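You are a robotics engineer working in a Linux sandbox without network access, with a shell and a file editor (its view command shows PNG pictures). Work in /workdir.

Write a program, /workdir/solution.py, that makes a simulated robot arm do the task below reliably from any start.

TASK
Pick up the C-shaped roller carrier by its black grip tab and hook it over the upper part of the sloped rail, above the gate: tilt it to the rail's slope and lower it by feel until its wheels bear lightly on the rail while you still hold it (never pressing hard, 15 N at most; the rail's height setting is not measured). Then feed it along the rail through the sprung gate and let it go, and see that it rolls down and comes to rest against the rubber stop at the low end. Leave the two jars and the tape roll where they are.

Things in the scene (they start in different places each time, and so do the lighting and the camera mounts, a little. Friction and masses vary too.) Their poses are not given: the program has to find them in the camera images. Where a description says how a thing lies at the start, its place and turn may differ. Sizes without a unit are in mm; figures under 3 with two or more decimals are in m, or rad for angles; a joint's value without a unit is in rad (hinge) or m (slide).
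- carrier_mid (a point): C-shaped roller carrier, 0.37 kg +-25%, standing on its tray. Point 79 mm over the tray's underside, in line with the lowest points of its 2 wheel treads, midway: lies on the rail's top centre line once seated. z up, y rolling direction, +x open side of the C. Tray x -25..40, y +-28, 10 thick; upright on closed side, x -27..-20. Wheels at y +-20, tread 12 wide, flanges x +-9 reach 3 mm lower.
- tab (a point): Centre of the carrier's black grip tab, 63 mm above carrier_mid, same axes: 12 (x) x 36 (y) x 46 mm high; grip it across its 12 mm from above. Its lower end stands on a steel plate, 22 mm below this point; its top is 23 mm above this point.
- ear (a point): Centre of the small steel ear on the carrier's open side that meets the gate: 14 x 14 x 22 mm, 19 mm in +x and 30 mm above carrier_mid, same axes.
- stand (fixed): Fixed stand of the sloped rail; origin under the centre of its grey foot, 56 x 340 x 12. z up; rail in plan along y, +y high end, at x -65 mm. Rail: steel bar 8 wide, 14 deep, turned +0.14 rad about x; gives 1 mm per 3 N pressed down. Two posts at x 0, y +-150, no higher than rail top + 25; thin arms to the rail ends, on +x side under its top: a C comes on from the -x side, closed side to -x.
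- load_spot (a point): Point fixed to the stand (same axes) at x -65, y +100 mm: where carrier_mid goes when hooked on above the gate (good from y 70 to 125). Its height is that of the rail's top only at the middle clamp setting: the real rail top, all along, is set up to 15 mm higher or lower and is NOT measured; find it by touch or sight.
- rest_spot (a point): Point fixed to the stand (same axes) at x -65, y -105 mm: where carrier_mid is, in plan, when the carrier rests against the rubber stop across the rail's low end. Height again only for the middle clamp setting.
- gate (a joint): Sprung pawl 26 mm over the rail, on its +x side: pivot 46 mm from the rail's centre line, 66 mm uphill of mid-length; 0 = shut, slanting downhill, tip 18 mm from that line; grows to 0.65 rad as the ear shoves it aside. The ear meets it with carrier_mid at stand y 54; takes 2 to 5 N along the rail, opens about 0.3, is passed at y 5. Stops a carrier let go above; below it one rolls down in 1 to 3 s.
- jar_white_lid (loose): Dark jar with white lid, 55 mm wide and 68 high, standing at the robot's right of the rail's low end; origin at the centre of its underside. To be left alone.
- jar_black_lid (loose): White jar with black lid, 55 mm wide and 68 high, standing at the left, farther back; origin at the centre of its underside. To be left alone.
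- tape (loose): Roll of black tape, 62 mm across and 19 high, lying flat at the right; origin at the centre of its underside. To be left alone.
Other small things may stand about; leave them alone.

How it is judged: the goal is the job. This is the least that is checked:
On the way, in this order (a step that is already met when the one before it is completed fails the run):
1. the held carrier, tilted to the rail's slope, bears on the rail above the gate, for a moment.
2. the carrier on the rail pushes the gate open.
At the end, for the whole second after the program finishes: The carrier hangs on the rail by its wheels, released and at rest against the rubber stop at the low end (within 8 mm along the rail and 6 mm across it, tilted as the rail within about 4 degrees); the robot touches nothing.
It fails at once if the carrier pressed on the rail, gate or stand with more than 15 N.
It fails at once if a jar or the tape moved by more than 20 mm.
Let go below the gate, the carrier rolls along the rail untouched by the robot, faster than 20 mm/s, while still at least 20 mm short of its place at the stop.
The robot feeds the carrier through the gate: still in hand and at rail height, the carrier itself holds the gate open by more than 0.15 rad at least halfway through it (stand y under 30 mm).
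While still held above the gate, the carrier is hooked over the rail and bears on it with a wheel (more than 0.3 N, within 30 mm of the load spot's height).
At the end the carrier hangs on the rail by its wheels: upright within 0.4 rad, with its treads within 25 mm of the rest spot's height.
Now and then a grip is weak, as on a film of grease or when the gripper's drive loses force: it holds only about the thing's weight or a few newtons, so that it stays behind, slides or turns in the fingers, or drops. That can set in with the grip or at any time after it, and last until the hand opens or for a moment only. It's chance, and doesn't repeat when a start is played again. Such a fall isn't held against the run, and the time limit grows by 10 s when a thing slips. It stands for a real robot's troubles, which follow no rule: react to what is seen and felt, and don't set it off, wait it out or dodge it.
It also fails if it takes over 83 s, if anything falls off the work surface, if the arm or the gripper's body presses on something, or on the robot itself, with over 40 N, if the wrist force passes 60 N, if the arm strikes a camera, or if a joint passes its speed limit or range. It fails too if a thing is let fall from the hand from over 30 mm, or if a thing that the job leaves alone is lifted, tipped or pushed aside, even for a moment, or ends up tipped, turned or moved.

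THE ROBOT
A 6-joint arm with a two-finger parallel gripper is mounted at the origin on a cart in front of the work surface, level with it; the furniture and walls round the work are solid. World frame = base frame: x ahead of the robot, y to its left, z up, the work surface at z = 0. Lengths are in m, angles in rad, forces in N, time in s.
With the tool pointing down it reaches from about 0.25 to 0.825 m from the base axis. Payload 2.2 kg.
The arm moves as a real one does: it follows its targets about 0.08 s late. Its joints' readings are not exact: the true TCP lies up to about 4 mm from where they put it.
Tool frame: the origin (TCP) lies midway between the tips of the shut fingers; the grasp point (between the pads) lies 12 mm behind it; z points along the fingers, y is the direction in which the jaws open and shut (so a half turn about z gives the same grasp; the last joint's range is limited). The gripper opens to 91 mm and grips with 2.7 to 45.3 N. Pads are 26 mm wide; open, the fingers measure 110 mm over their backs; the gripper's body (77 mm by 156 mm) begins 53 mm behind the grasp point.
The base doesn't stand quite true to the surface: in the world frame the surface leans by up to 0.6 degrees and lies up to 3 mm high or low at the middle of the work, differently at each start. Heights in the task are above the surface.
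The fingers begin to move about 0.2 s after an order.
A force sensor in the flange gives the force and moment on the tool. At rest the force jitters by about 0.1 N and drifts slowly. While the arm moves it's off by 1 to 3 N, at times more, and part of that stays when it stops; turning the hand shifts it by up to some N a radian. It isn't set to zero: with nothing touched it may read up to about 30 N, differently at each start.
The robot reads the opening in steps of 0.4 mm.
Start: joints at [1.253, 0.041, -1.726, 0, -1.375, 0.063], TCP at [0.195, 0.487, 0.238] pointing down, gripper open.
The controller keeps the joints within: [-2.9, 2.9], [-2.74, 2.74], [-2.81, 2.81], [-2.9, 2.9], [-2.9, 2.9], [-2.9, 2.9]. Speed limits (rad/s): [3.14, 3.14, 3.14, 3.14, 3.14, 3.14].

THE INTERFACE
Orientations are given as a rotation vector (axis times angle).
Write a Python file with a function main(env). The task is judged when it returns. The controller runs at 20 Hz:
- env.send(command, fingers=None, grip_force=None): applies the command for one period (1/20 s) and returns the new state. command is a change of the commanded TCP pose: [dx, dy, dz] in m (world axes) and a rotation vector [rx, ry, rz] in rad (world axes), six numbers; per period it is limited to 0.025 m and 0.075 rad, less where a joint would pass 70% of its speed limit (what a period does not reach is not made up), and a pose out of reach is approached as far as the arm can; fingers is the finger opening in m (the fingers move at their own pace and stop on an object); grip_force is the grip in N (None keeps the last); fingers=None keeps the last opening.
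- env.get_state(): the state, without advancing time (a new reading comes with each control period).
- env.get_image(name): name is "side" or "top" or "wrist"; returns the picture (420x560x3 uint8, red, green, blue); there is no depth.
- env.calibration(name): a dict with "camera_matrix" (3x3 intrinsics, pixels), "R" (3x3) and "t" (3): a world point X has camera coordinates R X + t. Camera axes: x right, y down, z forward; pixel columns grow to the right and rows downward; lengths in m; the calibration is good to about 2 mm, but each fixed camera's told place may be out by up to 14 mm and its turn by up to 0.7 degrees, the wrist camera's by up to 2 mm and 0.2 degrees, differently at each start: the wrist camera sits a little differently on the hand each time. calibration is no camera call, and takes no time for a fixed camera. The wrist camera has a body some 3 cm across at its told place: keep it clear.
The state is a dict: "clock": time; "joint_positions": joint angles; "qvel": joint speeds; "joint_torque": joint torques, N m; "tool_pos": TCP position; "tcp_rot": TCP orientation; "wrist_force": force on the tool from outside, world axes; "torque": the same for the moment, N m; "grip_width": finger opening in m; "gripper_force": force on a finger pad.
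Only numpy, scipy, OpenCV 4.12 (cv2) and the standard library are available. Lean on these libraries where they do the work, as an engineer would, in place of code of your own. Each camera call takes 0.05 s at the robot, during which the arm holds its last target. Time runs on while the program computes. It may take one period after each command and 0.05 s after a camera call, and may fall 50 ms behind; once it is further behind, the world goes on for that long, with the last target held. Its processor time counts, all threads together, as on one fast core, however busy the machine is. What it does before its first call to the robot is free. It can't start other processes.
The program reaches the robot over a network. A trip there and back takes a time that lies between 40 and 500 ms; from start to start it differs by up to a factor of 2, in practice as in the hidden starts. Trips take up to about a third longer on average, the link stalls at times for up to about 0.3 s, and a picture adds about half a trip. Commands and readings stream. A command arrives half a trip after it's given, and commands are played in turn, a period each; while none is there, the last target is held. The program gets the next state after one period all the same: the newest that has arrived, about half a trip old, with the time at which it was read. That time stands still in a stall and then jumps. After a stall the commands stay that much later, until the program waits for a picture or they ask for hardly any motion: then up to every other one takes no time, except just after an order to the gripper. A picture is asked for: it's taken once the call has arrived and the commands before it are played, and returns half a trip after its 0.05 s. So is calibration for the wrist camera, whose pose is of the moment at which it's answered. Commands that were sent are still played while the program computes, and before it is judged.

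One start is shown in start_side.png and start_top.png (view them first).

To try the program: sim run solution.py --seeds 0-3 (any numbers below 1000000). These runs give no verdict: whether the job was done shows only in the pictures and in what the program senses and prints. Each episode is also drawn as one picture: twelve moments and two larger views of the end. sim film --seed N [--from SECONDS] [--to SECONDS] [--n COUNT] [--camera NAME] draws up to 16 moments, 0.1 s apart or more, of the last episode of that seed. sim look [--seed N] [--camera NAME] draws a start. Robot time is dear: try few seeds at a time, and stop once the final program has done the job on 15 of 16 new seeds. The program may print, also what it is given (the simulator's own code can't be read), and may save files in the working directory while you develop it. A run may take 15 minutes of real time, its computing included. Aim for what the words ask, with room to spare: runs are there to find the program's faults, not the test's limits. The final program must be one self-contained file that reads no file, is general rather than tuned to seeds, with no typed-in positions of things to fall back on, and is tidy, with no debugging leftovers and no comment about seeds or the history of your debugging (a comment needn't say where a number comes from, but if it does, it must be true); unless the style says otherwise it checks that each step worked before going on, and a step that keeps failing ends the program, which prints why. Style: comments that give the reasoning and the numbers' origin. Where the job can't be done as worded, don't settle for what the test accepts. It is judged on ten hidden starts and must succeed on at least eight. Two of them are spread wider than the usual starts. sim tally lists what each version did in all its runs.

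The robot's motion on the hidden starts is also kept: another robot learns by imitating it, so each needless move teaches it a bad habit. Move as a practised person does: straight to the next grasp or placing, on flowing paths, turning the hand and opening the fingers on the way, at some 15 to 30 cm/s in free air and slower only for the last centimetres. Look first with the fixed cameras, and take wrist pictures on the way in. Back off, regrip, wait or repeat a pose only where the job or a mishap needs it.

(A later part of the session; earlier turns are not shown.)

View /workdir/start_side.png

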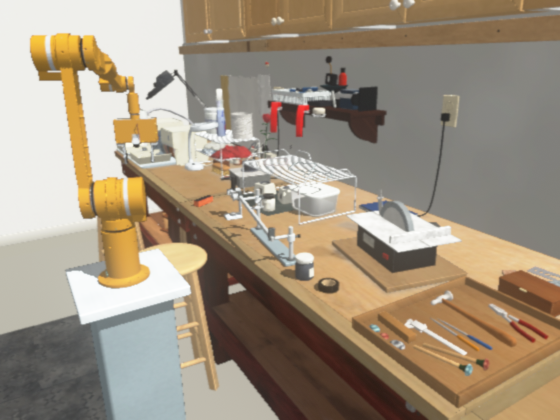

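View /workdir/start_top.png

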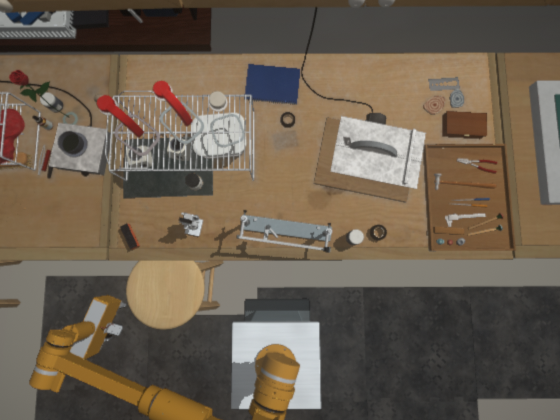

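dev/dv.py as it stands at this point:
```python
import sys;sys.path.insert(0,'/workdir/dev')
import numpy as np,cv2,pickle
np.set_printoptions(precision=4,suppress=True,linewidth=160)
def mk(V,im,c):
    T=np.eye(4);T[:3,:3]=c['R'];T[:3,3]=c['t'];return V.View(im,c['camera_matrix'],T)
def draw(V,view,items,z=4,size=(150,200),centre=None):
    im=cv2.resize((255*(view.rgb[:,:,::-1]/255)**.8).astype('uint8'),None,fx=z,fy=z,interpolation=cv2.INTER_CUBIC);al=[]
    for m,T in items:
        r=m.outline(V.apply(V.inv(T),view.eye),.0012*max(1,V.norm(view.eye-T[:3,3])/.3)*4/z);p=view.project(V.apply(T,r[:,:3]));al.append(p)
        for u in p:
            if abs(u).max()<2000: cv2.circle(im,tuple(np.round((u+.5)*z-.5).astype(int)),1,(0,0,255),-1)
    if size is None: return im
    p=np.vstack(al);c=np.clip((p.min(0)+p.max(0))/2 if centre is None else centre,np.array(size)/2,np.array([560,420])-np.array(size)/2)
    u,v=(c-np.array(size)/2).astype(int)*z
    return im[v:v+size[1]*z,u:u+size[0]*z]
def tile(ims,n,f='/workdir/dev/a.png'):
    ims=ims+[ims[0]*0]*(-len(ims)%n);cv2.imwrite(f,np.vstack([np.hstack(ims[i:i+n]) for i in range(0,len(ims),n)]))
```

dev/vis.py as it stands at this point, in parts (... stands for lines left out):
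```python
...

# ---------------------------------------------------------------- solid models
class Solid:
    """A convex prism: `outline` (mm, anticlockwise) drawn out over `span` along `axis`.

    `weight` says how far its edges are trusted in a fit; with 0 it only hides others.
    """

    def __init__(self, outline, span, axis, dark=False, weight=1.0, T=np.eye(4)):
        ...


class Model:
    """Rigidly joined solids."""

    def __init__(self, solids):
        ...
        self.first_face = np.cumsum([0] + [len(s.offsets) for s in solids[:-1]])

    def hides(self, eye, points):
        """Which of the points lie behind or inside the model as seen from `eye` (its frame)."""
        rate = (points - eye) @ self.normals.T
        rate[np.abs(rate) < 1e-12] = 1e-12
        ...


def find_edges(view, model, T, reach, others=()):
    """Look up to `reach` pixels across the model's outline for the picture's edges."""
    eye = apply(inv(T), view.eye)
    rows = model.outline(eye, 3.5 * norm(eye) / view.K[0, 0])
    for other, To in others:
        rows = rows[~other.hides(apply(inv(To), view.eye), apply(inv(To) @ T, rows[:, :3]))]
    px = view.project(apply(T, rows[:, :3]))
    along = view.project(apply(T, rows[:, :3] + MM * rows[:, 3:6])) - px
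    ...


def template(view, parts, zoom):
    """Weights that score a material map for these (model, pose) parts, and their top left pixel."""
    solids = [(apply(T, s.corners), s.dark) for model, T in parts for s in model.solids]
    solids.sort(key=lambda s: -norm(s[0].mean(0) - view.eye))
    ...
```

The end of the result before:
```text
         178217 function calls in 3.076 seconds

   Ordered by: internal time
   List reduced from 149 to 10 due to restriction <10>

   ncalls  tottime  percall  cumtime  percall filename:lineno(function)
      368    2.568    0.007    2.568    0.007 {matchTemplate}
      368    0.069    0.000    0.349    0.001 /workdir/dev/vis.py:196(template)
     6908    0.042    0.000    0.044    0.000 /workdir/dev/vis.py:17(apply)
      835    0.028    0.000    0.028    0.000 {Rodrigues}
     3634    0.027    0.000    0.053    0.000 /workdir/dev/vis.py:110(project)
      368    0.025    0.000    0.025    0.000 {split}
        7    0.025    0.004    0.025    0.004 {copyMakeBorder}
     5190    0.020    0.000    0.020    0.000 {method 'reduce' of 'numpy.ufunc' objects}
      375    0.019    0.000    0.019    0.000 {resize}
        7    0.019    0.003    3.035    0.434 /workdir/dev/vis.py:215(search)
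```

```bash
cd /workdir/dev; python3 -c "
import cv2,numpy as np,time
cv2.setNumThreads(1)
for W,T in [((45,45),(30,30)),((90,90),(30,30)),((190,260),(80,150)),((150,170),(90,110))]:
  a=np.random.rand(*W,2).astype('f4');b=np.random.rand(*T,2).astype('f4')
  t=time.time();[cv2.matchTemplate(a,b,cv2.TM_CCORR) for i in range(20)];t1=time.time()
  [sum(cv2.matchTemplate(np.ascontiguousarray(a[...,k]),np.ascontiguousarray(b[...,k]),cv2.TM_CCORR) for k in (0,1)) for i in range(20)];print((t1-t)*50,(time.time()-t1)*50)
"
```

```text
3.4575700759887695 3.603231906890869
6.719934940338135 0.47832727432250977
18.51297616958618 2.206563949584961
12.301242351531982 12.6350998878479
```

```bash
cd /workdir; cat > solution.py <<'E'
"""Hang the roller carrier on the sloped rail, feed it through the gate and let it roll to the stop.

The top camera gives the rough places of the carrier and the stand. Everything that needs
millimetres is measured with the wrist camera, by fitting solid models to the picture's edges.
The wheels leave the rail only 2 mm of play each side, less than the arm's and the camera's
errors, so the held carrier and the rail are measured in the same pictures, where those errors
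cancel. The last millimetres down, and the pressure while feeding, go by the force sensor.

Poses are 4 x 4 matrices, in m; the models' sizes are in mm.
"""
import cv2
import numpy as np
from numpy.linalg import inv, norm
from scipy.signal import fftconvolve
from scipy.spatial.transform import Rotation

cv2.setNumThreads(1)  # all threads' time is charged, so more of them gain nothing

MM = 1e-3
PERIOD = 0.05

# The job, from the task's description. Places "along" the rail are y in the rail's frame,
# whose origin is on the bar's top at mid-length; a seated carrier has that frame's axes.
SLOPE = 0.14
RAIL_HEIGHT = 0.150     # at mid-length; the middle of the heights seen in the top pictures
LOAD_Y = 0.100
GATE_Y = 0.054          # the ear meets the gate here...
PASSED_Y = 0.005        # ...and has passed it here
RELEASE_Y = -0.012      # well past the gate, with 90 mm left to roll
REST_Y = -0.106
RAIL_STIFFNESS = 3000.0
TAB_WIDTH = 0.012

# Choices.
GRIP_FORCE = 45.0       # all there is: the gate's push works on a 30 mm lever against the pads
OPENING = 0.045         # 16 mm clear of each side of the tab
TIP_HEIGHT = 0.048      # finger tips over carrier_mid: 7 mm clear of the plate under the tab
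STAND_OFF = 0.065       # beside the rail: the tray's corners sweep 49 mm, and the stand is
                        # known to about 10 mm before the wrist camera has seen it
HOOK_GAP = 0.018        # treads over the rail going in; the C has room for 3 to about 40 mm
HOVER_GAP = 0.007       # flanges still 4 mm over the rail, for the last look
BEARING = 2.5           # N on the rail: above the sensor's error, far below the 15 N limit
FORCE_LIMIT = 10.0      # N felt, at which the hand gives up pushing
SPEED = 0.25            # m/s in free air
TURN_SPEED = 1.25       # rad/s; a period allows 1.5
WRIST_RANGE = 2.72      # the last joint stops at 2.9; the rest is for corrections and tilt
ATTEMPTS = 4


class Mishap(Exception):
    """A step didn't work, but the job can be taken up again."""


class Failure(Exception):
    """The job can't be carried on."""


# ---------------------------------------------------------------- poses
def pose(p=(0, 0, 0), rotvec=(0, 0, 0)):
    T = np.eye(4)
    T[:3, :3] = cv2.Rodrigues(np.array(rotvec, float))[0]
    T[:3, 3] = p
    return T


def apply(T, points):
    return np.asarray(points) @ T[:3, :3].T + T[:3, 3]


def turn_of(T):
    return Rotation.from_matrix(T[:3, :3]).as_rotvec()


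def heading(T):
    return np.arctan2(T[1, 0], T[0, 0])


def wrap(angle):
    return (angle + np.pi) % (2 * np.pi) - np.pi


DOWN = pose(rotvec=(np.pi, 0, 0))


def tool_pose(v):
    """The tool's pose from (x, y, z, tilt about x, tilt about y, yaw); no tilt is straight down."""
    return pose(v[:3], (v[3], v[4], 0)) @ pose(rotvec=(0, 0, v[5])) @ DOWN


def tool_vector(T):
    """The inverse of tool_pose, with the yaw on the branch that the last joint can reach."""
    axis = np.cross((0, 0, -1), T[:3, 2])
    tilt = axis * np.arctan2(norm(axis), -T[2, 2]) / (norm(axis) + 1e-12)
    bearing = np.arctan2(T[1, 3], T[0, 3])  # the last joint's angle is about bearing - yaw
    yaw = heading(pose(rotvec=-tilt) @ T)
    return np.r_[T[:3, 3], tilt[:2], bearing + wrap(yaw - bearing)]


def wrist_angle(T):
    return np.arctan2(T[1, 3], T[0, 3]) - tool_vector(T)[5]


# ---------------------------------------------------------------- solid models
class Solid:
    """A convex prism: `outline` (mm, anticlockwise) drawn out over `span` along `axis`.

    `weight` says how far its edges are trusted in a fit; with 0 it only hides others.
    """

    def __init__(self, outline, span, axis, dark=False, weight=1.0, T=np.eye(4)):
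        n = len(outline)
        corners = np.array([[a, b, c] for c in span for a, b in outline]) * MM
        sides = np.roll(outline, -1, 0) - np.asarray(outline, float)
        normals = np.vstack([np.c_[sides[:, 1], -sides[:, 0], np.zeros(n)], [0, 0, -1], [0, 0, 1]])
        normals /= norm(normals, axis=1)[:, None]
        self.corners = apply(T, np.roll(corners, axis + 1, 1))
        self.normals = np.roll(normals, axis + 1, 1) @ T[:3, :3].T
        self.offsets = (self.corners @ self.normals.T).max(0)
        self.dark, self.weight = dark, weight
        # An edge is its two corners and its two faces.
        self.edges = np.array([edge for i in range(n) for edge in (
            (i, (i + 1) % n, i, n), (n + i, n + (i + 1) % n, i, n + 1), (i, n + i, (i - 1) % n, i))])


def box(x, y, z, **kw):
    return Solid([(x[0], y[0]), (x[1], y[0]), (x[1], y[1]), (x[0], y[1])], z, 2, **kw)


def cylinder(centre, radius, span, axis, **kw):
    a = np.arange(20) * np.pi / 10
    return Solid(np.c_[np.cos(a), np.sin(a)] * radius + centre, span, axis, **kw)


class Model:
    """Rigidly joined solids."""

    def __init__(self, solids):
        self.solids = solids
        self.corners = np.vstack([s.corners for s in solids])
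        self.normals = np.vstack([s.normals for s in solids])
        self.offsets = np.concatenate([s.offsets for s in solids])
        self.first_face = np.cumsum([0] + [len(s.offsets) for s in solids[:-1]])

    def hides(self, eye, points):
        """Which of the points lie behind or inside the model as seen from `eye` (its frame)."""
        rate = (points - eye) @ self.normals.T
        rate[np.abs(rate) < 1e-12] = 1e-12
        # The solids are shrunk a little, so that none hides its own outline.
        t = (self.offsets - 0.2 * MM - self.normals @ eye) / rate
        enter = np.maximum.reduceat(np.where(rate < 0, t, 0), self.first_face, 1)
        leave = np.minimum.reduceat(np.where(rate > 0, t, 1), self.first_face, 1)
        return (enter < leave).any(1)

    def outline(self, eye, step):
        """Points on the solids' visible outlines; a row is place, direction, solid's centre, weight, dark."""
        rows = []
        for s in self.solids:
            front = s.normals @ eye > s.offsets
            e = s.edges[front[s.edges[:, 2]] != front[s.edges[:, 3]]]
            if s.weight == 0 or not len(e):
                continue
            a, d = s.corners[e[:, 0]], s.corners[e[:, 1]] - s.corners[e[:, 0]]
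            count = np.maximum(1, np.round(norm(d, axis=1) / step)).astype(int)
            k = np.repeat(np.arange(len(e)), count)
            share = (np.arange(len(k)) - (np.cumsum(count) - count)[k] + 0.5) / count[k]
            rows.append(np.c_[a[k] + d[k] * share[:, None], (d / norm(d, axis=1)[:, None])[k],
                              np.tile([*s.corners.mean(0), s.weight, s.dark], (len(k), 1))])
        rows = np.vstack(rows)
        return rows[~self.hides(eye, rows[:, :3])]


# Sizes that the task gives have full weight. The others were read off wrist pictures, to
# about a millimetre, and count for less.
CARRIER = Model([                                                 # origin: carrier_mid
    box((-25, 40), (-28, 28), (-79, -69)),                        # tray
    box((-6, 6), (-18, 18), (41, 86), dark=True),                 # tab
    box((12, 26), (-7, 7), (19, 41), weight=0.5),                 # ear
    box((-27, -20), (-15, 15), (-69, 33), weight=0.3),            # upright
    box((-27, -20), (-31, 31), (5, 27), weight=0.2),              # axle bar
    box((-27, 13), (-15, 15), (33, 41), weight=0.3),              # plate under the tab
    *[cylinder((y, 13), radius, x, 0, weight=0.4) for y in (-20, 20)  # wheels
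      for radius, x in ((16, (-9, -6)), (13, (-6, 6)), (16, (6, 9)))]])
FOOT = Model([box((-28, 28), (-170, 170), (0, 12))])              # origin: the stand's
RAIL = Model([                                                    # all that the clamps carry
    box((-4, 4), (-150, 157), (-14, 0)),                          # bar
    box((4, 52), (58, 72), (-11, -3), weight=0.5),                # gate's bracket
    cylinder((46, 66), 6.5, (20, 35), 2, weight=0.5),             # gate's hub
    box((-6, 6), (157, 165), (0, 16), weight=0.5),                # cap on the high end
    box((-10, 10), (-154, -140), (0, 28), dark=True, weight=0),   # rubber stop
    *[part for y in (-150, 150) for T in [pose((0, y * MM, 0), (-SLOPE, 0, 0))] for part in (
        cylinder((0, -9), 5, (4, 54), 0, T=T, weight=0.5),        # arm
        cylinder((65, 0), 11.5, (-24, -3), 2, T=T, weight=0.3),   # clamp
        cylinder((65, 0), 7, (-100, -24), 2, T=T, weight=0))]])   # post


def hand_model(width):
    """The fingers and the gripper's body in the tool frame, generously, for what they hide."""
    w = width / MM / 2
    fingers = [Solid([(w - 1, 2), (w - 1, -66), (w + 22, -66), (w + 7, 2)], (-15, 15), 0,
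                     T=pose(rotvec=(0, 0, a))) for a in (0, np.pi)]
    return Model(fingers + [box((-40, 40), (-80, 80), (-120, -63))])


def standing(x, y, yaw):
    """The carrier standing on the work surface."""
    return pose((x, y, 0.079), (0, 0, yaw))


def rail_of(stand, height):
    return stand @ pose((-0.065, 0, height), (SLOPE, 0, 0))


def grip_pose(side):
    """The tool in the carrier's frame; the wrist camera is on the carrier's +y or -y `side`."""
    return pose((0, 0, TIP_HEIGHT), (0, 0, side * np.pi / 2)) @ DOWN


# ---------------------------------------------------------------- pictures
class View:
    """A picture with its camera; `hand` is the (model, pose) of a hand that is in the picture."""

    def __init__(self, image, K, world_to_camera, hand=()):
        self.rgb = image.astype(np.float32)
        self.K, self.T, self.hand = K, world_to_camera, list(hand)
        self.eye = inv(world_to_camera)[:3, 3]
        self.size = np.array(image.shape[1::-1])

    def project(self, points):
        q = apply(self.T, points) @ self.K.T
        return q[..., :2] / np.maximum(q[..., 2:], 1e-3)

    def on_level(self, pixel, z):
        ray = self.T[:3, :3].T @ inv(self.K) @ [*pixel, 1]
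        return self.eye + ray * (z - self.eye[2]) / ray[2]

    def materials(self, zoom):
        """Per pixel, 0 to 1: light grey (steel, the foot) and black (the tab).

        Both are judged against the bench's wood, by ratios, which the lighting hardly changes.
        """
        small = cv2.resize(cv2.GaussianBlur(self.rgb, (3, 3), 0), None, fx=zoom, fy=zoom,
                           interpolation=cv2.INTER_AREA)
        log = np.log(small + 6)
        redness, brightness = log[..., 0] - log[..., 2], log.mean(2)
        wood = (redness > 0.35) & (redness < 1.1)
        if not wood.any():
            raise Failure("the bench is not in the picture")
        grey = np.clip((np.median(redness[wood]) - 0.15 - redness) / 0.25, 0, 1)
        dark = np.clip((np.percentile(brightness[wood], 70) - 0.45 - brightness) / 0.4, 0, 1)
        maps = np.dstack([grey * (1 - dark), grey * dark]).astype(np.float32)
        for model, T in self.hand:
            for s in model.solids[:2]:
                hull = cv2.convexHull((self.project(apply(T, s.corners)) * zoom).astype(np.int32))
                cv2.fillConvexPoly(maps, hull, (0.2, 0.2))  # could be anything behind a finger
        return maps


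def template(view, parts, zoom):
    """Weights that score a material map for these (model, pose) parts, and their top left pixel."""
    solids = [(apply(T, s.corners), s.dark) for model, T in parts for s in model.solids]
    solids.sort(key=lambda s: -norm(s[0].mean(0) - view.eye))
    shapes = [(view.project(corners) + 0.5) * zoom - 0.5 for corners, _ in solids]
    rim = max(2, round(9 * MM * view.K[0, 0] * zoom / norm(parts[0][1][:3, 3] - view.eye)))
    low = np.clip(np.vstack(shapes).min(0), 0, view.size * zoom).astype(int) - rim - 1
    high = np.clip(np.vstack(shapes).max(0), 0, view.size * zoom).astype(int) + rim + 2
    canvas = np.zeros((*(3 * (high - low))[::-1], 3), np.uint8)  # 3 x 3 samples a pixel
    for shape, (_, dark) in zip(shapes, solids):
        hull = cv2.convexHull(np.clip(3 * (shape - low) + 1, -3e4, 3e4).round().astype(np.int32))
        cv2.fillConvexPoly(canvas, hull, (0, 255, 255) if dark else (255, 0, 255))
    canvas = cv2.resize(canvas, tuple(high - low), interpolation=cv2.INTER_AREA)
    light, dark, body = cv2.split(canvas / np.float32(255))
    ring = cv2.dilate(body, np.ones((2 * rim + 1,) * 2)) - body
    # Steel should be light, the tab black and the ring round both neither: a perfect match
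    # scores 1.3. Steel in deep shade looks black, which earns a little too.
    light, dark, ring = (a / (a.sum() + 3) for a in (light, dark, ring))
    return np.dstack([light - ring, 0.3 * (dark + light - ring)]), low


def search(view, guesses, reach, zoom=1.0):
    """Slide each guess (a list of parts) up to `reach` m over the picture; (score, parts), best first."""
    pad = 200
    maps = cv2.copyMakeBorder(view.materials(zoom), pad, pad, pad, pad, cv2.BORDER_CONSTANT)
    results = []
    for parts in guesses:
        anchor = parts[0][1][:3, 3]
        weights, low = template(view, parts, zoom)
        n = min(pad // 2, int(reach * view.K[0, 0] * zoom / norm(anchor - view.eye)) + 1)
        u, v = low + pad - n
        window = maps[v:v + weights.shape[0] + 2 * n, u:u + weights.shape[1] + 2 * n]
        scores = fftconvolve(window, weights[::-1, ::-1], "valid", axes=(0, 1)).sum(2)
        _, score, _, at = cv2.minMaxLoc(scores)
        move = pose(view.on_level(view.project(anchor) + (np.array(at) - n) / zoom, anchor[2]) - anchor)
        results.append((score, [(model, move @ T) for model, T in parts]))
    return sorted(results, key=lambda r: -r[0])


def find_edges(view, model, T, others, reach):
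    """Look up to `reach` pixels across the model's outline for the picture's edges.

    Returns the model's points, their outward directions in the picture, the pixels found,
    the points' weights and how clear each edge is (0 to 1).
    """
    eye = apply(inv(T), view.eye)
    rows = model.outline(eye, 3.5 * norm(eye) / view.K[0, 0])
    px = view.project(apply(T, rows[:, :3]))
    keep = ((px > 4) & (px < view.size - 5)).all(1)
    for other, To in others + view.hand:
        keep &= ~other.hides(apply(inv(To), view.eye), apply(inv(To) @ T, rows[:, :3]))
    rows, px = rows[keep], px[keep]
    if not len(rows):
        return rows[:, :3], px, px, rows[:, 9], rows[:, 9]
    along = view.project(apply(T, rows[:, :3] + MM * rows[:, 3:6])) - px
    along /= norm(along, axis=1)[:, None] + 1e-9
    out = along[:, ::-1] * [1, -1]
    out *= np.sign(((px - view.project(apply(T, rows[:, 6:9]))) * out).sum(1))[:, None]
    s = np.arange(-reach - 2, reach + 2.1, 0.5)
    grid = px[:, None] + s[None, :, None] * out[:, None]
    profile = sum(cv2.remap(view.rgb, (grid + k * along[:, None]).astype(np.float32), None,
                            cv2.INTER_LINEAR, borderMode=cv2.BORDER_REPLICATE) for k in (-1, 0, 1)) / 3
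    # A shadow changes only the brightness, so a change of hue (steel to wood) counts for more.
    log = np.log(profile + 12)
    change = log[:, 4:] - log[:, :-4]
    brighter, redder = change.mean(2), change[..., 0] - change[..., 2]
    strength = np.where(rows[:, 10:11] > 0, np.maximum(brighter, 0),
                        np.hypot(0.5 * np.minimum(np.abs(brighter), 0.7), 1.5 * np.maximum(redder, 0)))
    s, strength = s[4:-4], strength[:, 2:-2]
    best = np.argmax(strength * np.exp(-0.5 * (s / (0.8 * reach)) ** 2), 1)
    # The edge itself is at the centroid of the plain colour gradient round that peak.
    slope = norm(profile[:, 2:] - profile[:, :-2], axis=2)
    i, window = np.arange(len(rows)), np.arange(-3, 4)
    w = slope[i[:, None], best[:, None] + 3 + window] ** 2 + 1e-6
    shift = s[best] + 0.5 * (w * window).sum(1) / w.sum(1)
    clear = np.clip((strength[i, best] - 0.04) / 0.25, 0, 1)
    return rows[:, :3], out, px + shift[:, None] * out, rows[:, 9], clear


def fit(scene, sigma, reaches=(8, 5, 3, 2)):
    """Fit the parameters of `scene` to the pictures' edges, searching less far in each round.

    scene(q) lists (view, model, pose, [(model, pose) that may hide it]); `sigma` is how far
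    each parameter may well be from 0. Returns q, and for each entry the share of its outline
    that has an edge within a pixel.
    """
    sigma = np.asarray(sigma, float)
    q = np.zeros(len(sigma))
    for reach in reaches:
        found = [find_edges(*entry, reach) for entry in scene(q * sigma)]
        weight = np.concatenate([f[3] * f[4] for f in found])

        def misses(q):
            return [((view.project(apply(T, f[0])) - f[2]) * f[1]).sum(1)
                    for (view, _, T, _), f in zip(scene(q * sigma), found)]

        # Gauss-Newton with Cauchy weights; the prior holds what the picture doesn't show.
        r = np.concatenate(misses(q))
        J = np.array([np.concatenate(misses(q + d)) - r for d in 1e-3 * np.eye(len(q))]).T / 1e-3
        dq = np.zeros(len(q))
        for scale in np.geomspace(reach / 2, max(0.5, reach / 5), 6):
            w = weight / (1 + ((r + J @ dq) / scale) ** 2) / (1 + scale ** 2)
            dq = -np.linalg.solve(J.T * w @ J + np.eye(len(q)), J.T * w @ r + q)
        q = q + dq
    shares = [(f[3] * (f[4] > 0.25) * (np.abs(m) < 1)).sum() / (f[3].sum() + 5)
              for f, m in zip(found, misses(q))]
    return q * sigma, shares


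# ---------------------------------------------------------------- finding things
GOOD_FIT = 0.6          # share of outline; right fits have 0.7 to 0.9, wrong ones under 0.5
LEAN = 0.008            # rad: the surface's lean and the arm's errors together


def fit_carrier(view, guesses, sigma, others=()):
    """The best of the edge fits from these poses: (share, pose)."""
    results = []
    for T in guesses:
        q, [share] = fit(lambda q: [(view, CARRIER, T @ pose(q[:3], q[3:]), list(others))], sigma)
        results.append((share, T @ pose(q[:3], q[3:])))
        if share > 0.75:
            break
    return max(results, key=lambda r: r[0])


def best_poses(view, poses, reach, zoom, count):
    return [parts[0][1] for _, parts in search(view, [[(CARRIER, T)] for T in poses], reach, zoom)[:count]]


def fit_stand(views, stand, height, sigma, reaches=(8, 5, 3, 2)):
    """Fit the stand and its rail's height to (view, parts that hide it) pairs: share, stand, height."""
    def scene(q):
        moved = stand @ pose(q[:3], q[3:6])
        rail = rail_of(moved, height + q[6])
        return [entry for view, others in views
                for entry in ((view, RAIL, rail, others), (view, FOOT, moved, others + [(RAIL, rail)]))]

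    q, shares = fit(scene, sigma, reaches)
    return np.mean(shares[-2:]), stand @ pose(q[:3], q[3:6]), height + q[6]


def stand_parts(stand, height):
    return [(FOOT, stand), (RAIL, rail_of(stand, height))]


def survey_stand(view):
    """The stand in the top picture. It runs across in front of the robot, its rail nearest."""
    guesses = [stand_parts(pose((0.55, y, 0), (0, 0, a)), RAIL_HEIGHT)
               for y in (-0.15, 0.15) for a in np.arange(-0.72, 0.73, 0.08)]
    stand = search(view, guesses, 0.22, 0.5)[0][1][0][1]
    guesses = [stand_parts(stand @ pose(rotvec=(0, 0, a)), RAIL_HEIGHT) for a in np.arange(-0.08, 0.081, 0.02)]
    stand = search(view, guesses, 0.02)[0][1][0][1]
    share, stand, _ = fit_stand([(view, [])], stand, RAIL_HEIGHT, [5 * MM, 5 * MM, 1e-5, 1e-5, 1e-5, 0.03, 10 * MM], (2, 2))
    if share < 0.5:
        raise Failure("the stand is not to be seen")
    return stand


def survey_carrier(view):
    """The standing carrier in the top picture, anywhere on the bench within the arm's reach."""
    tiles = [(x, y) for x in (0.47, 0.67) for y in np.arange(-0.6, 0.61, 0.2) if np.hypot(x, y) < 0.85]
    rough = best_poses(view, [standing(x, y, a) for x, y in tiles for a in np.arange(6) * np.pi / 3], 0.11, 1, 20)
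    places = []
    for T in rough:
        if len(places) < 3 and all(norm(T[:2, 3] - p) > 0.05 for p in places):
            places.append(T[:2, 3])
    guesses = [[(CARRIER, standing(*p, a))] for p in places for a in np.arange(24) * np.pi / 12]
    score, [(_, carrier)] = search(view, guesses, 0.025)[0]
    if score < 0.7:  # the carrier scores 0.8 to 1.05, the bench's clutter up to 0.66
        raise Failure("the carrier is not to be seen standing on the bench")
    return carrier


# ---------------------------------------------------------------- the arm
class Arm:
    """Streams smooth paths to the robot and keeps track of the commanded pose."""

    def __init__(self, env):
        self.env = env
        told = env.calibration("wrist")
        self.state = env.get_state()
        self.target = tool_vector(self.tool)
        self.K = told["camera_matrix"]
        self.tool_to_camera = self.extrinsics(told) @ self.tool
        self.holding = False

    @staticmethod
    def extrinsics(told):
        return np.vstack([np.c_[told["R"], told["t"]], [0, 0, 0, 1]])

    @property
    def tool(self):
        return pose(self.state["tool_pos"], self.state["tcp_rot"])

    @property
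    def commanded(self):
        return tool_pose(self.target)

    def step(self, target=None, fingers=None):
        """One period, towards a tool vector."""
        target = self.target if target is None else target
        turn = turn_of(tool_pose(target) @ inv(self.commanded))
        self.state = self.env.send(np.r_[target[:3] - self.target[:3], turn], fingers, GRIP_FORCE)
        self.target = target
        if self.holding and self.state["grip_width"] < TAB_WIDTH / 2:
            self.holding = False
            raise Mishap("the carrier slipped out of the fingers")

    def plan(self, legs, blend=9):
        """Tool vectors, one a period, through (pose, speed) legs.

        Each leg is run at its speed; smoothing over `blend` periods rounds the corners and
        eases the start and the stop.
        """
        points = [self.target]
        for T, speed in legs:
            a, b = points[-1], tool_vector(T)
            seconds = max(norm(b[:3] - a[:3]) / speed, norm(b[3:] - a[3:]) / TURN_SPEED)
            points += list(np.linspace(a, b, int(seconds / PERIOD) + 2)[1:])
        window = np.hanning(blend + 2)[1:-1, None]
        steps = fftconvolve(np.diff(points, axis=0), window / window.sum(), axes=0)
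        return self.target + np.cumsum(steps, 0)

    def move(self, legs, fingers=None):
        for target in self.plan(legs):
            self.step(target, fingers)
            fingers = None

    def hold(self, periods):
        """Stay put; returns the mean force felt."""
        forces = []
        for _ in range(periods):
            self.step()
            forces.append(self.state["wrist_force"])
        return np.mean(forces, 0)

    def set_fingers(self, width):
        """Order an opening and wait until the fingers have moved and stopped."""
        before, widths = self.state["grip_width"], []
        self.step(fingers=width)
        for _ in range(50):
            self.step()
            widths.append((self.state["clock"], self.state["grip_width"]))
            now = widths[-1]
            earlier = [w for t, w in widths if t < now[0] - 1.5 * PERIOD]
            stopped = earlier and abs(now[1] - earlier[-1]) < 0.5 * MM and abs(now[1] - before) > 3 * MM
            if stopped or abs(now[1] - width) < 2 * MM:
                break
        return self.state["grip_width"]

    def top_view(self):
        told = self.env.calibration("top")
        return View(self.env.get_image("top"), told["camera_matrix"], self.extrinsics(told))

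    def look(self):
        """A wrist picture, once the arm has caught up with its target."""
        self.hold(3)
        image = self.env.get_image("wrist")
        self.state = self.env.get_state()
        hand = (hand_model(self.state["grip_width"]), self.tool)
        return View(image, self.K, self.tool_to_camera @ inv(self.tool), [hand])


# ---------------------------------------------------------------- the job
class Job:
    def __init__(self, env):
        self.arm = Arm(env)
        top = self.arm.top_view()
        self.stand, self.height = survey_stand(top), RAIL_HEIGHT
        self.carrier = survey_carrier(top)  # in the world, while it isn't held
        self.in_hand = None                 # the carrier in the tool frame, while it is
        self.side = self.choose_side(self.carrier)

    @property
    def rail(self):
        return rail_of(self.stand, self.height)

    def say(self, text):
        print(f"{self.arm.state['clock']:5.1f} s  {text}")

    def on_rail(self, along, gap=0.0, across=0.0):
        """The tool's pose that puts the held carrier there in the rail's frame."""
        return self.rail @ pose((across, along, gap)) @ inv(self.in_hand)

    def choose_side(self, carrier):
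        """Of the two grips half a turn apart, the reachable one with less turning in all."""
        def turning(side):
            pick, place = carrier @ grip_pose(side), self.rail @ pose((0, LOAD_Y, 0)) @ grip_pose(side)
            yaws = [self.arm.target[5], tool_vector(pick)[5], tool_vector(place)[5]]
            return np.abs(np.diff(yaws)).sum() + 100 * (abs(wrist_angle(pick)) > WRIST_RANGE - 0.1)

        return min((-1, 1), key=turning)

    def find_carrier(self):
        """Come in over the carrier as the top camera saw it, and measure it on the way down."""
        rough = self.carrier
        # The tips stay 37 mm over the tab; the top camera may be out by 30 mm sideways.
        self.arm.move([(pose((0, 0, 0.075)) @ rough @ grip_pose(self.side), SPEED)], fingers=OPENING + 0.02)
        view = self.arm.look()
        for turns in (np.arange(-0.3, 0.31, 0.1), np.arange(0, 2 * np.pi, 0.15)):
            guesses = best_poses(view, [rough @ pose(rotvec=(0, 0, a)) for a in turns], 0.045, 0.5, 3)
            share, self.carrier = fit_carrier(view, guesses, [0.01, 0.01, 0.005, LEAN, LEAN, 0.1])
            if share > GOOD_FIT:
                break
        else:
            raise Failure("the wrist camera doesn't find the carrier where the top camera saw it")
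        # The top camera is out by nearly as much at the stand as it was here.
        self.stand = pose((*(self.carrier[:2, 3] - rough[:2, 3]), 0)) @ self.stand
        self.say(f"carrier at {np.round(self.carrier[:3, 3], 3)}, fit {share:.2f}")

    def grasp(self):
        arm = self.arm
        grip = self.carrier @ grip_pose(self.side)
        if abs(wrist_angle(grip)) > WRIST_RANGE + 0.1:
            self.side = -self.side
            grip = self.carrier @ grip_pose(self.side)
        # Line up while the tips are still over the tab, which is 38 mm deep in the fingers.
        arm.move([(grip @ pose((0, 0, -0.048)), 0.15), (grip @ pose((0, 0, -0.012)), 0.15), (grip, 0.06)], OPENING)
        width = arm.set_fingers(0.0)
        if abs(width - TAB_WIDTH) > 3 * MM:
            raise Mishap(f"the fingers closed to {width / MM:.0f} mm, not on the tab")
        arm.holding = True
        # The pads centre the tab and square it up; along them it stays where it was.
        seen = inv(arm.tool) @ self.carrier
        self.in_hand = pose((seen[0, 3], 0, seen[2, 3] - TIP_HEIGHT)) @ inv(grip_pose(self.side))

    def carry(self):
        """Lift the carrier and bring it round the rail's high end to its -x side, tilted."""
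        arm = self.arm
        start, end = pose((0, 0, 0.035)) @ arm.commanded, self.on_rail(LOAD_Y, HOOK_GAP, -STAND_OFF)
        a, b = tool_vector(start), tool_vector(end)
        here = apply(inv(self.stand), a[:3])
        legs = [(start, 0.15)]
        if here[0] > -0.065 - STAND_OFF + 0.01 and here[1] > 0.17:
            # The cap on the high end is at stand y 161 mm; keep the same distance from it.
            corner = apply(self.stand, (-0.065 - STAND_OFF + 0.008, 0.161 + STAND_OFF - 0.008, 0))[:2]
            first, second = norm(corner - a[:2]), norm(b[:2] - corner)
            via = a + (b - a) * first / (first + second)
            via[:2] = corner
            legs.append((tool_pose(via), SPEED))
        arm.move(legs + [(end, SPEED)])

    def measure_grip(self, view):
        """See how the carrier lies in the hand. It can slide and turn only along the pads."""
        tool = self.arm.tool
        expected = tool @ self.in_hand
        sigma = [1.5 * MM, 5 * MM, 5 * MM, 0.05, LEAN, LEAN]
        share, seen = fit_carrier(view, [expected], sigma)
        if share < 0.72:
            pivot = pose((0, 0, 0.06))
            slipped = [expected @ pose((0, 0, -drop)) @ pivot @ pose(rotvec=(a, 0, 0)) @ inv(pivot)
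                       for drop in (0, 0.012, 0.024) for a in np.arange(-0.42, 0.43, 0.07)]
            share, seen = max((share, seen), fit_carrier(view, best_poses(view, slipped, 0.004, 0.5, 4), sigma),
                              key=lambda r: r[0])
        change = inv(expected) @ seen
        self.say(f"in hand: fit {share:.2f}, moved {np.round(change[:3, 3] / MM, 1)} mm {np.round(turn_of(change), 3)}")
        if share < 0.5:
            raise Mishap("the carrier is not to be seen in the hand")
        self.in_hand = inv(tool) @ seen
        return [(CARRIER, seen)]

    def hook(self):
        """Measure the rail from beside it, slide the C over it, and measure again from there."""
        arm = self.arm
        view = arm.look()
        views = [(view, self.measure_grip(view))]
        sigma = [5 * MM, 5 * MM, 5 * MM, LEAN, LEAN, 0.02, 10 * MM]
        guesses = [stand_parts(self.stand, RAIL_HEIGHT + h * MM) for h in range(-18, 19, 6)]
        fits = []
        for _, [(_, stand), (_, rail)] in search(view, guesses, 0.02, 0.5)[:3]:
            fits.append(fit_stand(views, stand, (inv(stand) @ rail)[2, 3], sigma))
            if fits[-1][0] > 0.75:
                break
        share, self.stand, self.height = max(fits, key=lambda r: r[0])
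        self.say(f"rail {self.height / MM:.1f} mm high, fit {share:.2f}")
        if share < GOOD_FIT:
            raise Mishap("the rail is not to be made out")
        arm.move([(self.on_rail(LOAD_Y, HOOK_GAP, -0.03), 0.15), (self.on_rail(LOAD_Y, HOOK_GAP - 0.003, -0.003), 0.1),
                  (self.on_rail(LOAD_Y, HOVER_GAP), 0.04)])
        view = arm.look()
        views.append((view, self.measure_grip(view)))
        share, self.stand, self.height = fit_stand(views, self.stand, self.height, sigma, (3, 2, 2))
        seen = inv(self.rail) @ arm.tool @ self.in_hand
        self.say(f"rail {self.height / MM:.1f} mm high, fit {share:.2f}; carrier at {np.round(seen[:3, 3] / MM, 1)} {np.round(turn_of(seen), 3)}")
        if share < GOOD_FIT:
            raise Mishap("the rail is not to be made out")

    def felt(self, zero):
        """The force on the carrier in the rail's frame."""
        return self.rail[:3, :3].T @ (self.arm.state["wrist_force"] - zero)

    def place_in_rail(self):
        return (inv(self.rail) @ self.arm.tool @ self.in_hand)[:3, 3]

    def lower(self):
        """Lower by feel until the wheels bear; returns the sensor's zero and the gap commanded."""
        arm = self.arm
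        gap = 4 * MM
        arm.move([(self.on_rail(LOAD_Y, gap), 0.03)])
        zero = arm.hold(5)
        recent = []
        for _ in range(200):
            recent = (recent + [self.felt(zero)[2]])[-3:]
            if min(recent) > 1.2:
                break
            if gap < -6 * MM:
                raise Mishap("the wheels don't find the rail")
            if self.place_in_rail()[2] - gap < 2.0 * MM:
                gap -= 0.003 * PERIOD
            arm.step(tool_vector(self.on_rail(LOAD_Y, gap)))
        self.say(f"touch at {np.round(self.place_in_rail() / MM, 1)} cmd {gap / MM:.1f} {np.round(self.felt(zero), 1)}")
        return zero, gap

    def feed(self, zero, gap, start):
        """Roll the carrier down through the gate, keeping a light pressure on the rail."""
        arm = self.arm
        count = int((start - RELEASE_Y) / 0.035 / PERIOD)
        steps = np.convolve(np.full(count, (RELEASE_Y - start) / count), np.full(8, 1 / 8))
        log = []
        for along in start + np.cumsum(np.r_[np.zeros(10), steps]):
            force = self.felt(zero)
            log.append(force)
            gap += np.clip(force[2] - BEARING, -2, 6) / RAIL_STIFFNESS * PERIOD / 0.8
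            arm.step(tool_vector(self.on_rail(along, gap)))
            print(f"#{arm.state['clock']:.2f} {along/MM:.1f} {gap/MM:.2f}", np.round(self.place_in_rail() / MM, 2), np.round(force, 1), round(arm.state['gripper_force'],1))
        view = arm.look()
        self.measure_grip(view)
        self.say(f"fed to {np.round(self.place_in_rail() / MM, 1)}")

    def release(self):
        arm = self.arm
        arm.holding = False
        arm.set_fingers(OPENING)
        arm.move([(arm.commanded @ pose((0, 0, -0.09)), 0.2)])
        arm.hold(20)
        view = arm.look()
        guesses = best_poses(view, [self.rail @ pose((0, y, 0)) for y in np.arange(REST_Y, 0.12, 0.015)], 0.006, 0.5, 3)
        share, seen = fit_carrier(view, guesses, [2 * MM, 10 * MM, 2 * MM, LEAN, 0.05, LEAN])
        seen = inv(self.rail) @ seen
        self.say(f"end: fit {share:.2f} {np.round(seen[:3, 3] / MM, 1)} {np.round(turn_of(seen), 3)}")

    def run(self):
        self.say(f"side {self.side}")
        self.find_carrier()
        self.grasp()
        self.carry()
        self.hook()
        self.feed(*self.lower(), LOAD_Y)
        self.release()


def main(env):
    try:
        Job(env).run()
    except (Failure, Mishap) as why:
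        print("stopped:", why)
E
cat > dev/wrap.txt <<'E'

import pickle as _pk, time as _t
_main, _fit = main, fit
_L = dict(states=[], fits=[], views=[])
class _Env:
    def __init__(s, e): s.e = e
    def __getattr__(s, n): return getattr(s.e, n)
    def send(s, c, f=None, g=None):
        st = s.e.send(c, f, g); _L['states'].append((np.array(c), f, st)); return st
_vi = View.__init__
def _init(self, image, K, T, hand=()):
    _vi(self, image, K, T, hand); self.n = len(_L['views']); _L['views'].append((image, K, T, hand[0][1] if hand else None, _L['states'][-1][2] if _L['states'] else None))
View.__init__ = _init
def fit(scene, *a, **k):
    q, sh = _fit(scene, *a, **k)
    _L['fits'].append([(v.n, {id(CARRIER):'CARRIER', id(RAIL):'RAIL', id(FOOT):'FOOT'}[id(m)], T, float(x)) for (v, m, T, _), x in zip(scene(q), sh)])
    return q, sh
def main(env):
    try: _main(_Env(env))
    finally:
        n = '/workdir/dev/log/%d.pkl' % (_t.time() * 1000 % 1e9); _pk.dump(_L, open(n, 'wb')); print(n)
E
cat > dev/go.sh <<'E'
cd /workdir; mkdir -p dev/log; cat ${2:-solution.py} dev/wrap.txt > dev/run.py; sim run dev/run.py --seeds $1 > dev/out.txt 2>&1
python3 - <<'P'
import re,os
t=open('/workdir/dev/out.txt').read()
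for b in re.split(r'(?m)^(?=seed \d+:)',t):
    m=re.match(r'seed (\d+):',b);f=re.search(r'/workdir/dev/log/\d+.pkl',b)
    if m and f: os.rename(f[0],f'/workdir/dev/log/s{m[1]}.pkl')
P
grep -v '^ *#' dev/out.txt
E
cat > dev/show.py <<'E'
from dv import *
sys.path.insert(0,'/workdir');import solution as V
ims=[]
for s in sys.argv[1:]:
    L=pickle.load(open(f'/workdir/dev/log/s{s}.pkl','rb'))
    for n,(im,K,T,tool,st) in enumerate(L['views']):
        if n==0: continue
        v=V.View(im,K,T);best={}
        for f in L['fits']:
            for k,m,P,sh in f:
                if k==n and sh>=best.get(m,(0,0))[1]: best[m]=(P,sh)
        ims.append(draw(V,v,[(getattr(V,m),P) for m,(P,_) in best.items()] or [(V.FOOT,np.eye(4))],z=2,size=(300,400),centre=(250,200)))
tile(ims,5)
E
bash dev/go.sh 0; grep '^ *#' dev/out.txt; cd dev; python3 show.py 0
```

View /workdir/dev/a.png

```text
seed 0: ran (23.74 s, 2.23 s of it while the program computed)
  peaks (forces smoothed over 0.04 s; joint_speed as a share of its limit): {'wrist_N': 4.43, 'joint_speed': 0.33}
  printed:
      0.0 s  side -1
      3.5 s  carrier at [0.519 0.471 0.078], fit 0.76
      8.9 s  in hand: fit 0.71, moved [-0.5 -1.1  1.3] mm [-0.008 -0.002  0.005]
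      8.9 s  rail 152.3 mm high, fit 0.80
     10.7 s  in hand: fit 0.54, moved [ 0.1  0.2 -0.5] mm [-0.001 -0.001  0.002]
     10.7 s  rail 156.0 mm high, fit 0.80; carrier at [  2.2 101.8   3.5] [-0.01   0.006 -0.002]
     15.2 s  touch at [  0.2 100.5  -3.9] cmd -5.3 [-0.9 -0.3  1.8]
     19.4 s  in hand: fit 0.62, moved [-0.2 -0.4  1. ] mm [ 0.001 -0.     0.004]
     19.4 s  fed to [ -1.4 -12.1  -3.4]
     22.3 s  end: fit 0.60 [  -2.5 -106.    -1.3] [-0.004  0.001 -0.004]
    /workdir/dev/log/226073716.pkl
seed 0 drawn, picture: /workdir/pics/film_3_0.png
1 run
    #15.20 100.0 -5.32 [  0.2  100.54  -4.07] [-0.9 -0.3  1.8] 45.0
    #15.25 100.0 -5.32 [  0.22 100.54  -4.17] [-0.8 -0.5  2.3] 45.0
    #15.30 100.0 -5.32 [  0.22 100.54  -4.24] [-0.7 -0.2  2.6] 45.0
    #15.35 100.0 -5.32 [  0.21 100.54  -4.28] [-0.6 -0.4  2.6] 45.0
    #15.40 100.0 -5.31 [  0.23 100.53  -4.28] [-0.7 -0.4  2.8] 45.0
    #15.45 100.0 -5.31 [  0.21 100.52  -4.32] [-0.7 -0.3  2.7] 45.0
    #15.50 100.0 -5.30 [  0.23 100.5   -4.32] [-0.6 -0.2  2.8] 45.0
    #15.55 100.0 -5.29 [  0.22 100.51  -4.35] [-0.6 -0.5  2.8] 45.0
    #15.60 100.0 -5.29 [  0.21 100.54  -4.37] [-0.7 -0.6  2.8] 45.0
    #15.65 100.0 -5.28 [  0.23 100.5   -4.38] [-0.6 -0.7  3.1] 45.0
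    #15.70 99.8 -5.27 [  0.22 100.52  -4.38] [-0.4 -0.5  2.9] 45.0
    #15.75 99.3 -5.25 [  0.23 100.51  -4.39] [-0.6 -0.3  3.1] 45.0
    #15.80 98.7 -5.25 [  0.19 100.51  -4.42] [-0.4 -0.4  2.9] 45.0
    #15.85 97.8 -5.24 [  0.18 100.49  -4.47] [-0.5 -0.3  3. ] 45.0
    #15.90 96.7 -5.22 [  0.15 100.47  -4.52] [-0.4 -0.2  3.3] 45.0
    #15.95 95.3 -5.20 [ 9.0000e-02  1.0035e+02 -4.6000e+00] [-0.1 -0.1  3.3] 45.0
    #16.00 93.8 -5.18 [ 8.000e-02  9.959e+01 -4.650e+00] [-0.   0.6  3.5] 45.0
    #16.05 92.0 -5.16 [ 8.000e-02  9.829e+01 -4.690e+00] [-0.1  0.5  3.8] 45.0
    #16.10 90.2 -5.13 [ 8.000e-02  9.652e+01 -4.730e+00] [-0.3  0.2  3.7] 45.0
    #16.15 88.4 -5.10 [ 9.000e-02  9.449e+01 -4.770e+00] [-0.1  0.6  3.8] 45.0
    #16.20 86.7 -5.09 [ 0.12 92.31 -4.79] [-0.4  0.2  3.4] 45.0
    #16.25 84.9 -5.06 [ 0.13 90.13 -4.81] [-0.6 -0.   3.7] 45.0
    #16.30 83.1 -5.02 [ 0.16 88.03 -4.81] [-0.8  0.   4.2] 45.0
    #16.35 81.3 -5.00 [ 0.19 85.98 -4.79] [-0.9 -0.1  3.7] 45.0
    #16.40 79.6 -4.96 [ 0.25 84.01 -4.74] [-1.3 -0.   4.1] 45.0
    #16.45 77.8 -4.94 [ 0.28 82.07 -4.71] [-1.3 -0.1  3.8] 45.0
    #16.50 76.0 -4.92 [ 0.32 80.18 -4.66] [-0.8  0.2  3.6] 45.0
    #16.55 74.2 -4.90 [ 0.37 78.31 -4.62] [-0.7  0.5  3.4] 45.0
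    #16.60 72.4 -4.88 [ 0.37 76.49 -4.59] [-1.   0.7  3.5] 45.0
    #16.65 70.7 -4.85 [ 0.4  74.68 -4.55] [-1.   0.3  3.6] 45.0
    #16.70 68.9 -4.84 [ 0.42 72.86 -4.5 ] [-1.   0.5  3.3] 45.0
    #16.75 67.1 -4.82 [ 0.45 71.08 -4.43] [-1.3  0.5  3.1] 45.0
    #16.80 65.3 -4.81 [ 0.46 69.29 -4.39] [-1.2  0.5  3. ] 45.0
    #16.85 63.6 -4.81 [ 0.49 67.51 -4.31] [-0.6  0.3  2.8] 45.0
    #16.90 61.8 -4.79 [ 0.51 65.75 -4.24] [-0.7  0.5  3.1] 45.0
    #16.95 60.0 -4.79 [ 0.52 63.97 -4.18] [-0.1  0.3  2.6] 45.0
    #17.00 58.2 -4.80 [ 0.55 62.18 -4.08] [-0.6 -0.3  2.2] 45.0
    #17.05 56.4 -4.80 [ 0.55 60.4  -4.02] [-0.5  0.   2.4] 45.0
    #17.10 54.7 -4.80 [ 0.58 58.62 -3.93] [-0.4  0.4  2.4] 45.0
    #17.15 52.9 -4.82 [ 0.56 57.09 -3.85] [-0.2  0.5  1.9] 45.0
    #17.20 51.1 -4.83 [ 0.46 56.26 -3.89] [-1.4  1.3  1.8] 45.0
    #17.25 49.3 -4.85 [ 0.43 54.88 -3.83] [-1.6  2.7  1.4] 45.0
    #17.30 47.6 -4.87 [ 0.32 53.15 -3.73] [-2.3  2.6  1.5] 45.0
    #17.35 45.8 -4.90 [ 3.000e-02  5.134e+01 -3.690e+00] [-2.   2.5  1.2] 45.0
    #17.40 44.0 -4.93 [ 0.05 49.44 -3.79] [-1.9  2.2  1.3] 45.0
    #17.45 42.2 -4.95 [ 4.000e-02  4.752e+01 -3.920e+00] [-2.4  2.   1.6] 45.0
    #17.50 40.4 -4.96 [ 0.06 45.6  -4.  ] [-2.8  1.6  1.8] 45.0
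    #17.55 38.7 -4.97 [ 0.07 43.71 -4.07] [-2.7  1.7  2. ] 45.0
    #17.60 36.9 -4.99 [ 0.1  41.83 -4.09] [-2.8  2.1  1.8] 45.0
    #17.65 35.1 -5.00 [ 0.13 39.97 -4.11] [-3.   1.8  1.7] 45.0
    #17.70 33.3 -5.01 [ 0.15 38.14 -4.12] [-2.8  1.6  2.1] 45.0
    #17.75 31.6 -5.01 [ 0.17 36.33 -4.15] [-3.1  1.9  2.7] 45.0
    #17.80 29.8 -5.01 [ 0.17 34.47 -4.15] [-3.1  1.8  2.7] 45.0
    #17.85 28.0 -4.99 [ 0.16 32.59 -4.18] [-2.8  1.3  3.2] 45.0
    #17.90 26.2 -4.99 [ 0.14 30.77 -4.2 ] [-2.9  1.2  2.5] 45.0
    #17.95 24.4 -4.99 [ 0.09 28.99 -4.18] [-2.9  1.1  2.7] 45.0
    #18.00 22.7 -4.97 [ 0.07 27.21 -4.19] [-2.3  1.2  3.4] 45.0
    #18.05 20.9 -4.95 [ 0.09 25.48 -4.16] [-2.7  1.1  3.2] 45.0
    #18.10 19.1 -4.93 [ 0.08 23.73 -4.19] [-2.7  0.9  3.4] 45.0
    #18.15 17.3 -4.92 [ 0.08 21.97 -4.2 ] [-3.2  0.6  3.2] 45.0
    #18.20 15.6 -4.91 [ 0.07 20.21 -4.21] [-3.1  0.7  3. ] 45.0
    #18.25 13.8 -4.90 [ 0.05 18.24 -4.22] [-3.4  0.2  2.9] 45.0
    #18.30 12.0 -4.89 [ 0.24 16.14 -4.11] [-3.6 -1.1  3.2] 45.0
    #18.35 10.2 -4.87 [ 0.19 14.38 -4.16] [ 1.1 -0.1  3.5] 45.0
    #18.40 8.4 -4.85 [ 0.18 12.63 -4.18] [0.5 0.  3.3] 45.0
    #18.45 6.7 -4.83 [ 0.14 10.87 -4.23] [0.7 0.3 3.3] 45.0
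    #18.50 4.9 -4.81 [ 0.1   9.11 -4.27] [0.4 0.2 3.6] 45.0
    #18.55 3.1 -4.78 [ 0.04  7.33 -4.33] [0.4 0.1 3.7] 45.0
    #18.60 1.3 -4.75 [-0.    5.56 -4.37] [0.5 0.5 4. ] 45.0
    #18.65 -0.4 -4.72 [-0.08  3.78 -4.44] [0.3 0.4 3.8] 45.0
    #18.70 -2.2 -4.70 [-0.14  1.99 -4.51] [0.5 0.6 3.7] 45.0
    #18.75 -4.0 -4.67 [-0.23  0.2  -4.61] [1.  0.1 4.1] 45.0
    #18.80 -5.8 -4.63 [-0.3  -1.55 -4.65] [0.8 0.2 4.5] 45.0
    #18.85 -7.3 -4.58 [-0.41 -3.35 -4.75] [0.9 0.6 4.7] 45.0
    #18.90 -8.7 -4.53 [-0.51 -5.14 -4.84] [1.1 0.3 5. ] 45.0
    #18.95 -9.8 -4.47 [-0.62 -6.79 -4.94] [1.5 0.2 5.2] 45.0
    #19.00 -10.7 -4.41 [-1.05 -8.19 -5.01] [1.3 0.2 5.3] 45.0
    #19.05 -11.3 -4.34 [-1.22 -9.38 -5.09] [ 0.9 -0.4  5.9] 45.0
    #19.10 -11.8 -4.27 [ -1.3  -10.34  -5.14] [ 1.8 -0.1  6.1] 45.0
    #19.15 -12.0 -4.19 [ -1.36 -11.07  -5.18] [1.5 0.3 6.3] 45.0
```

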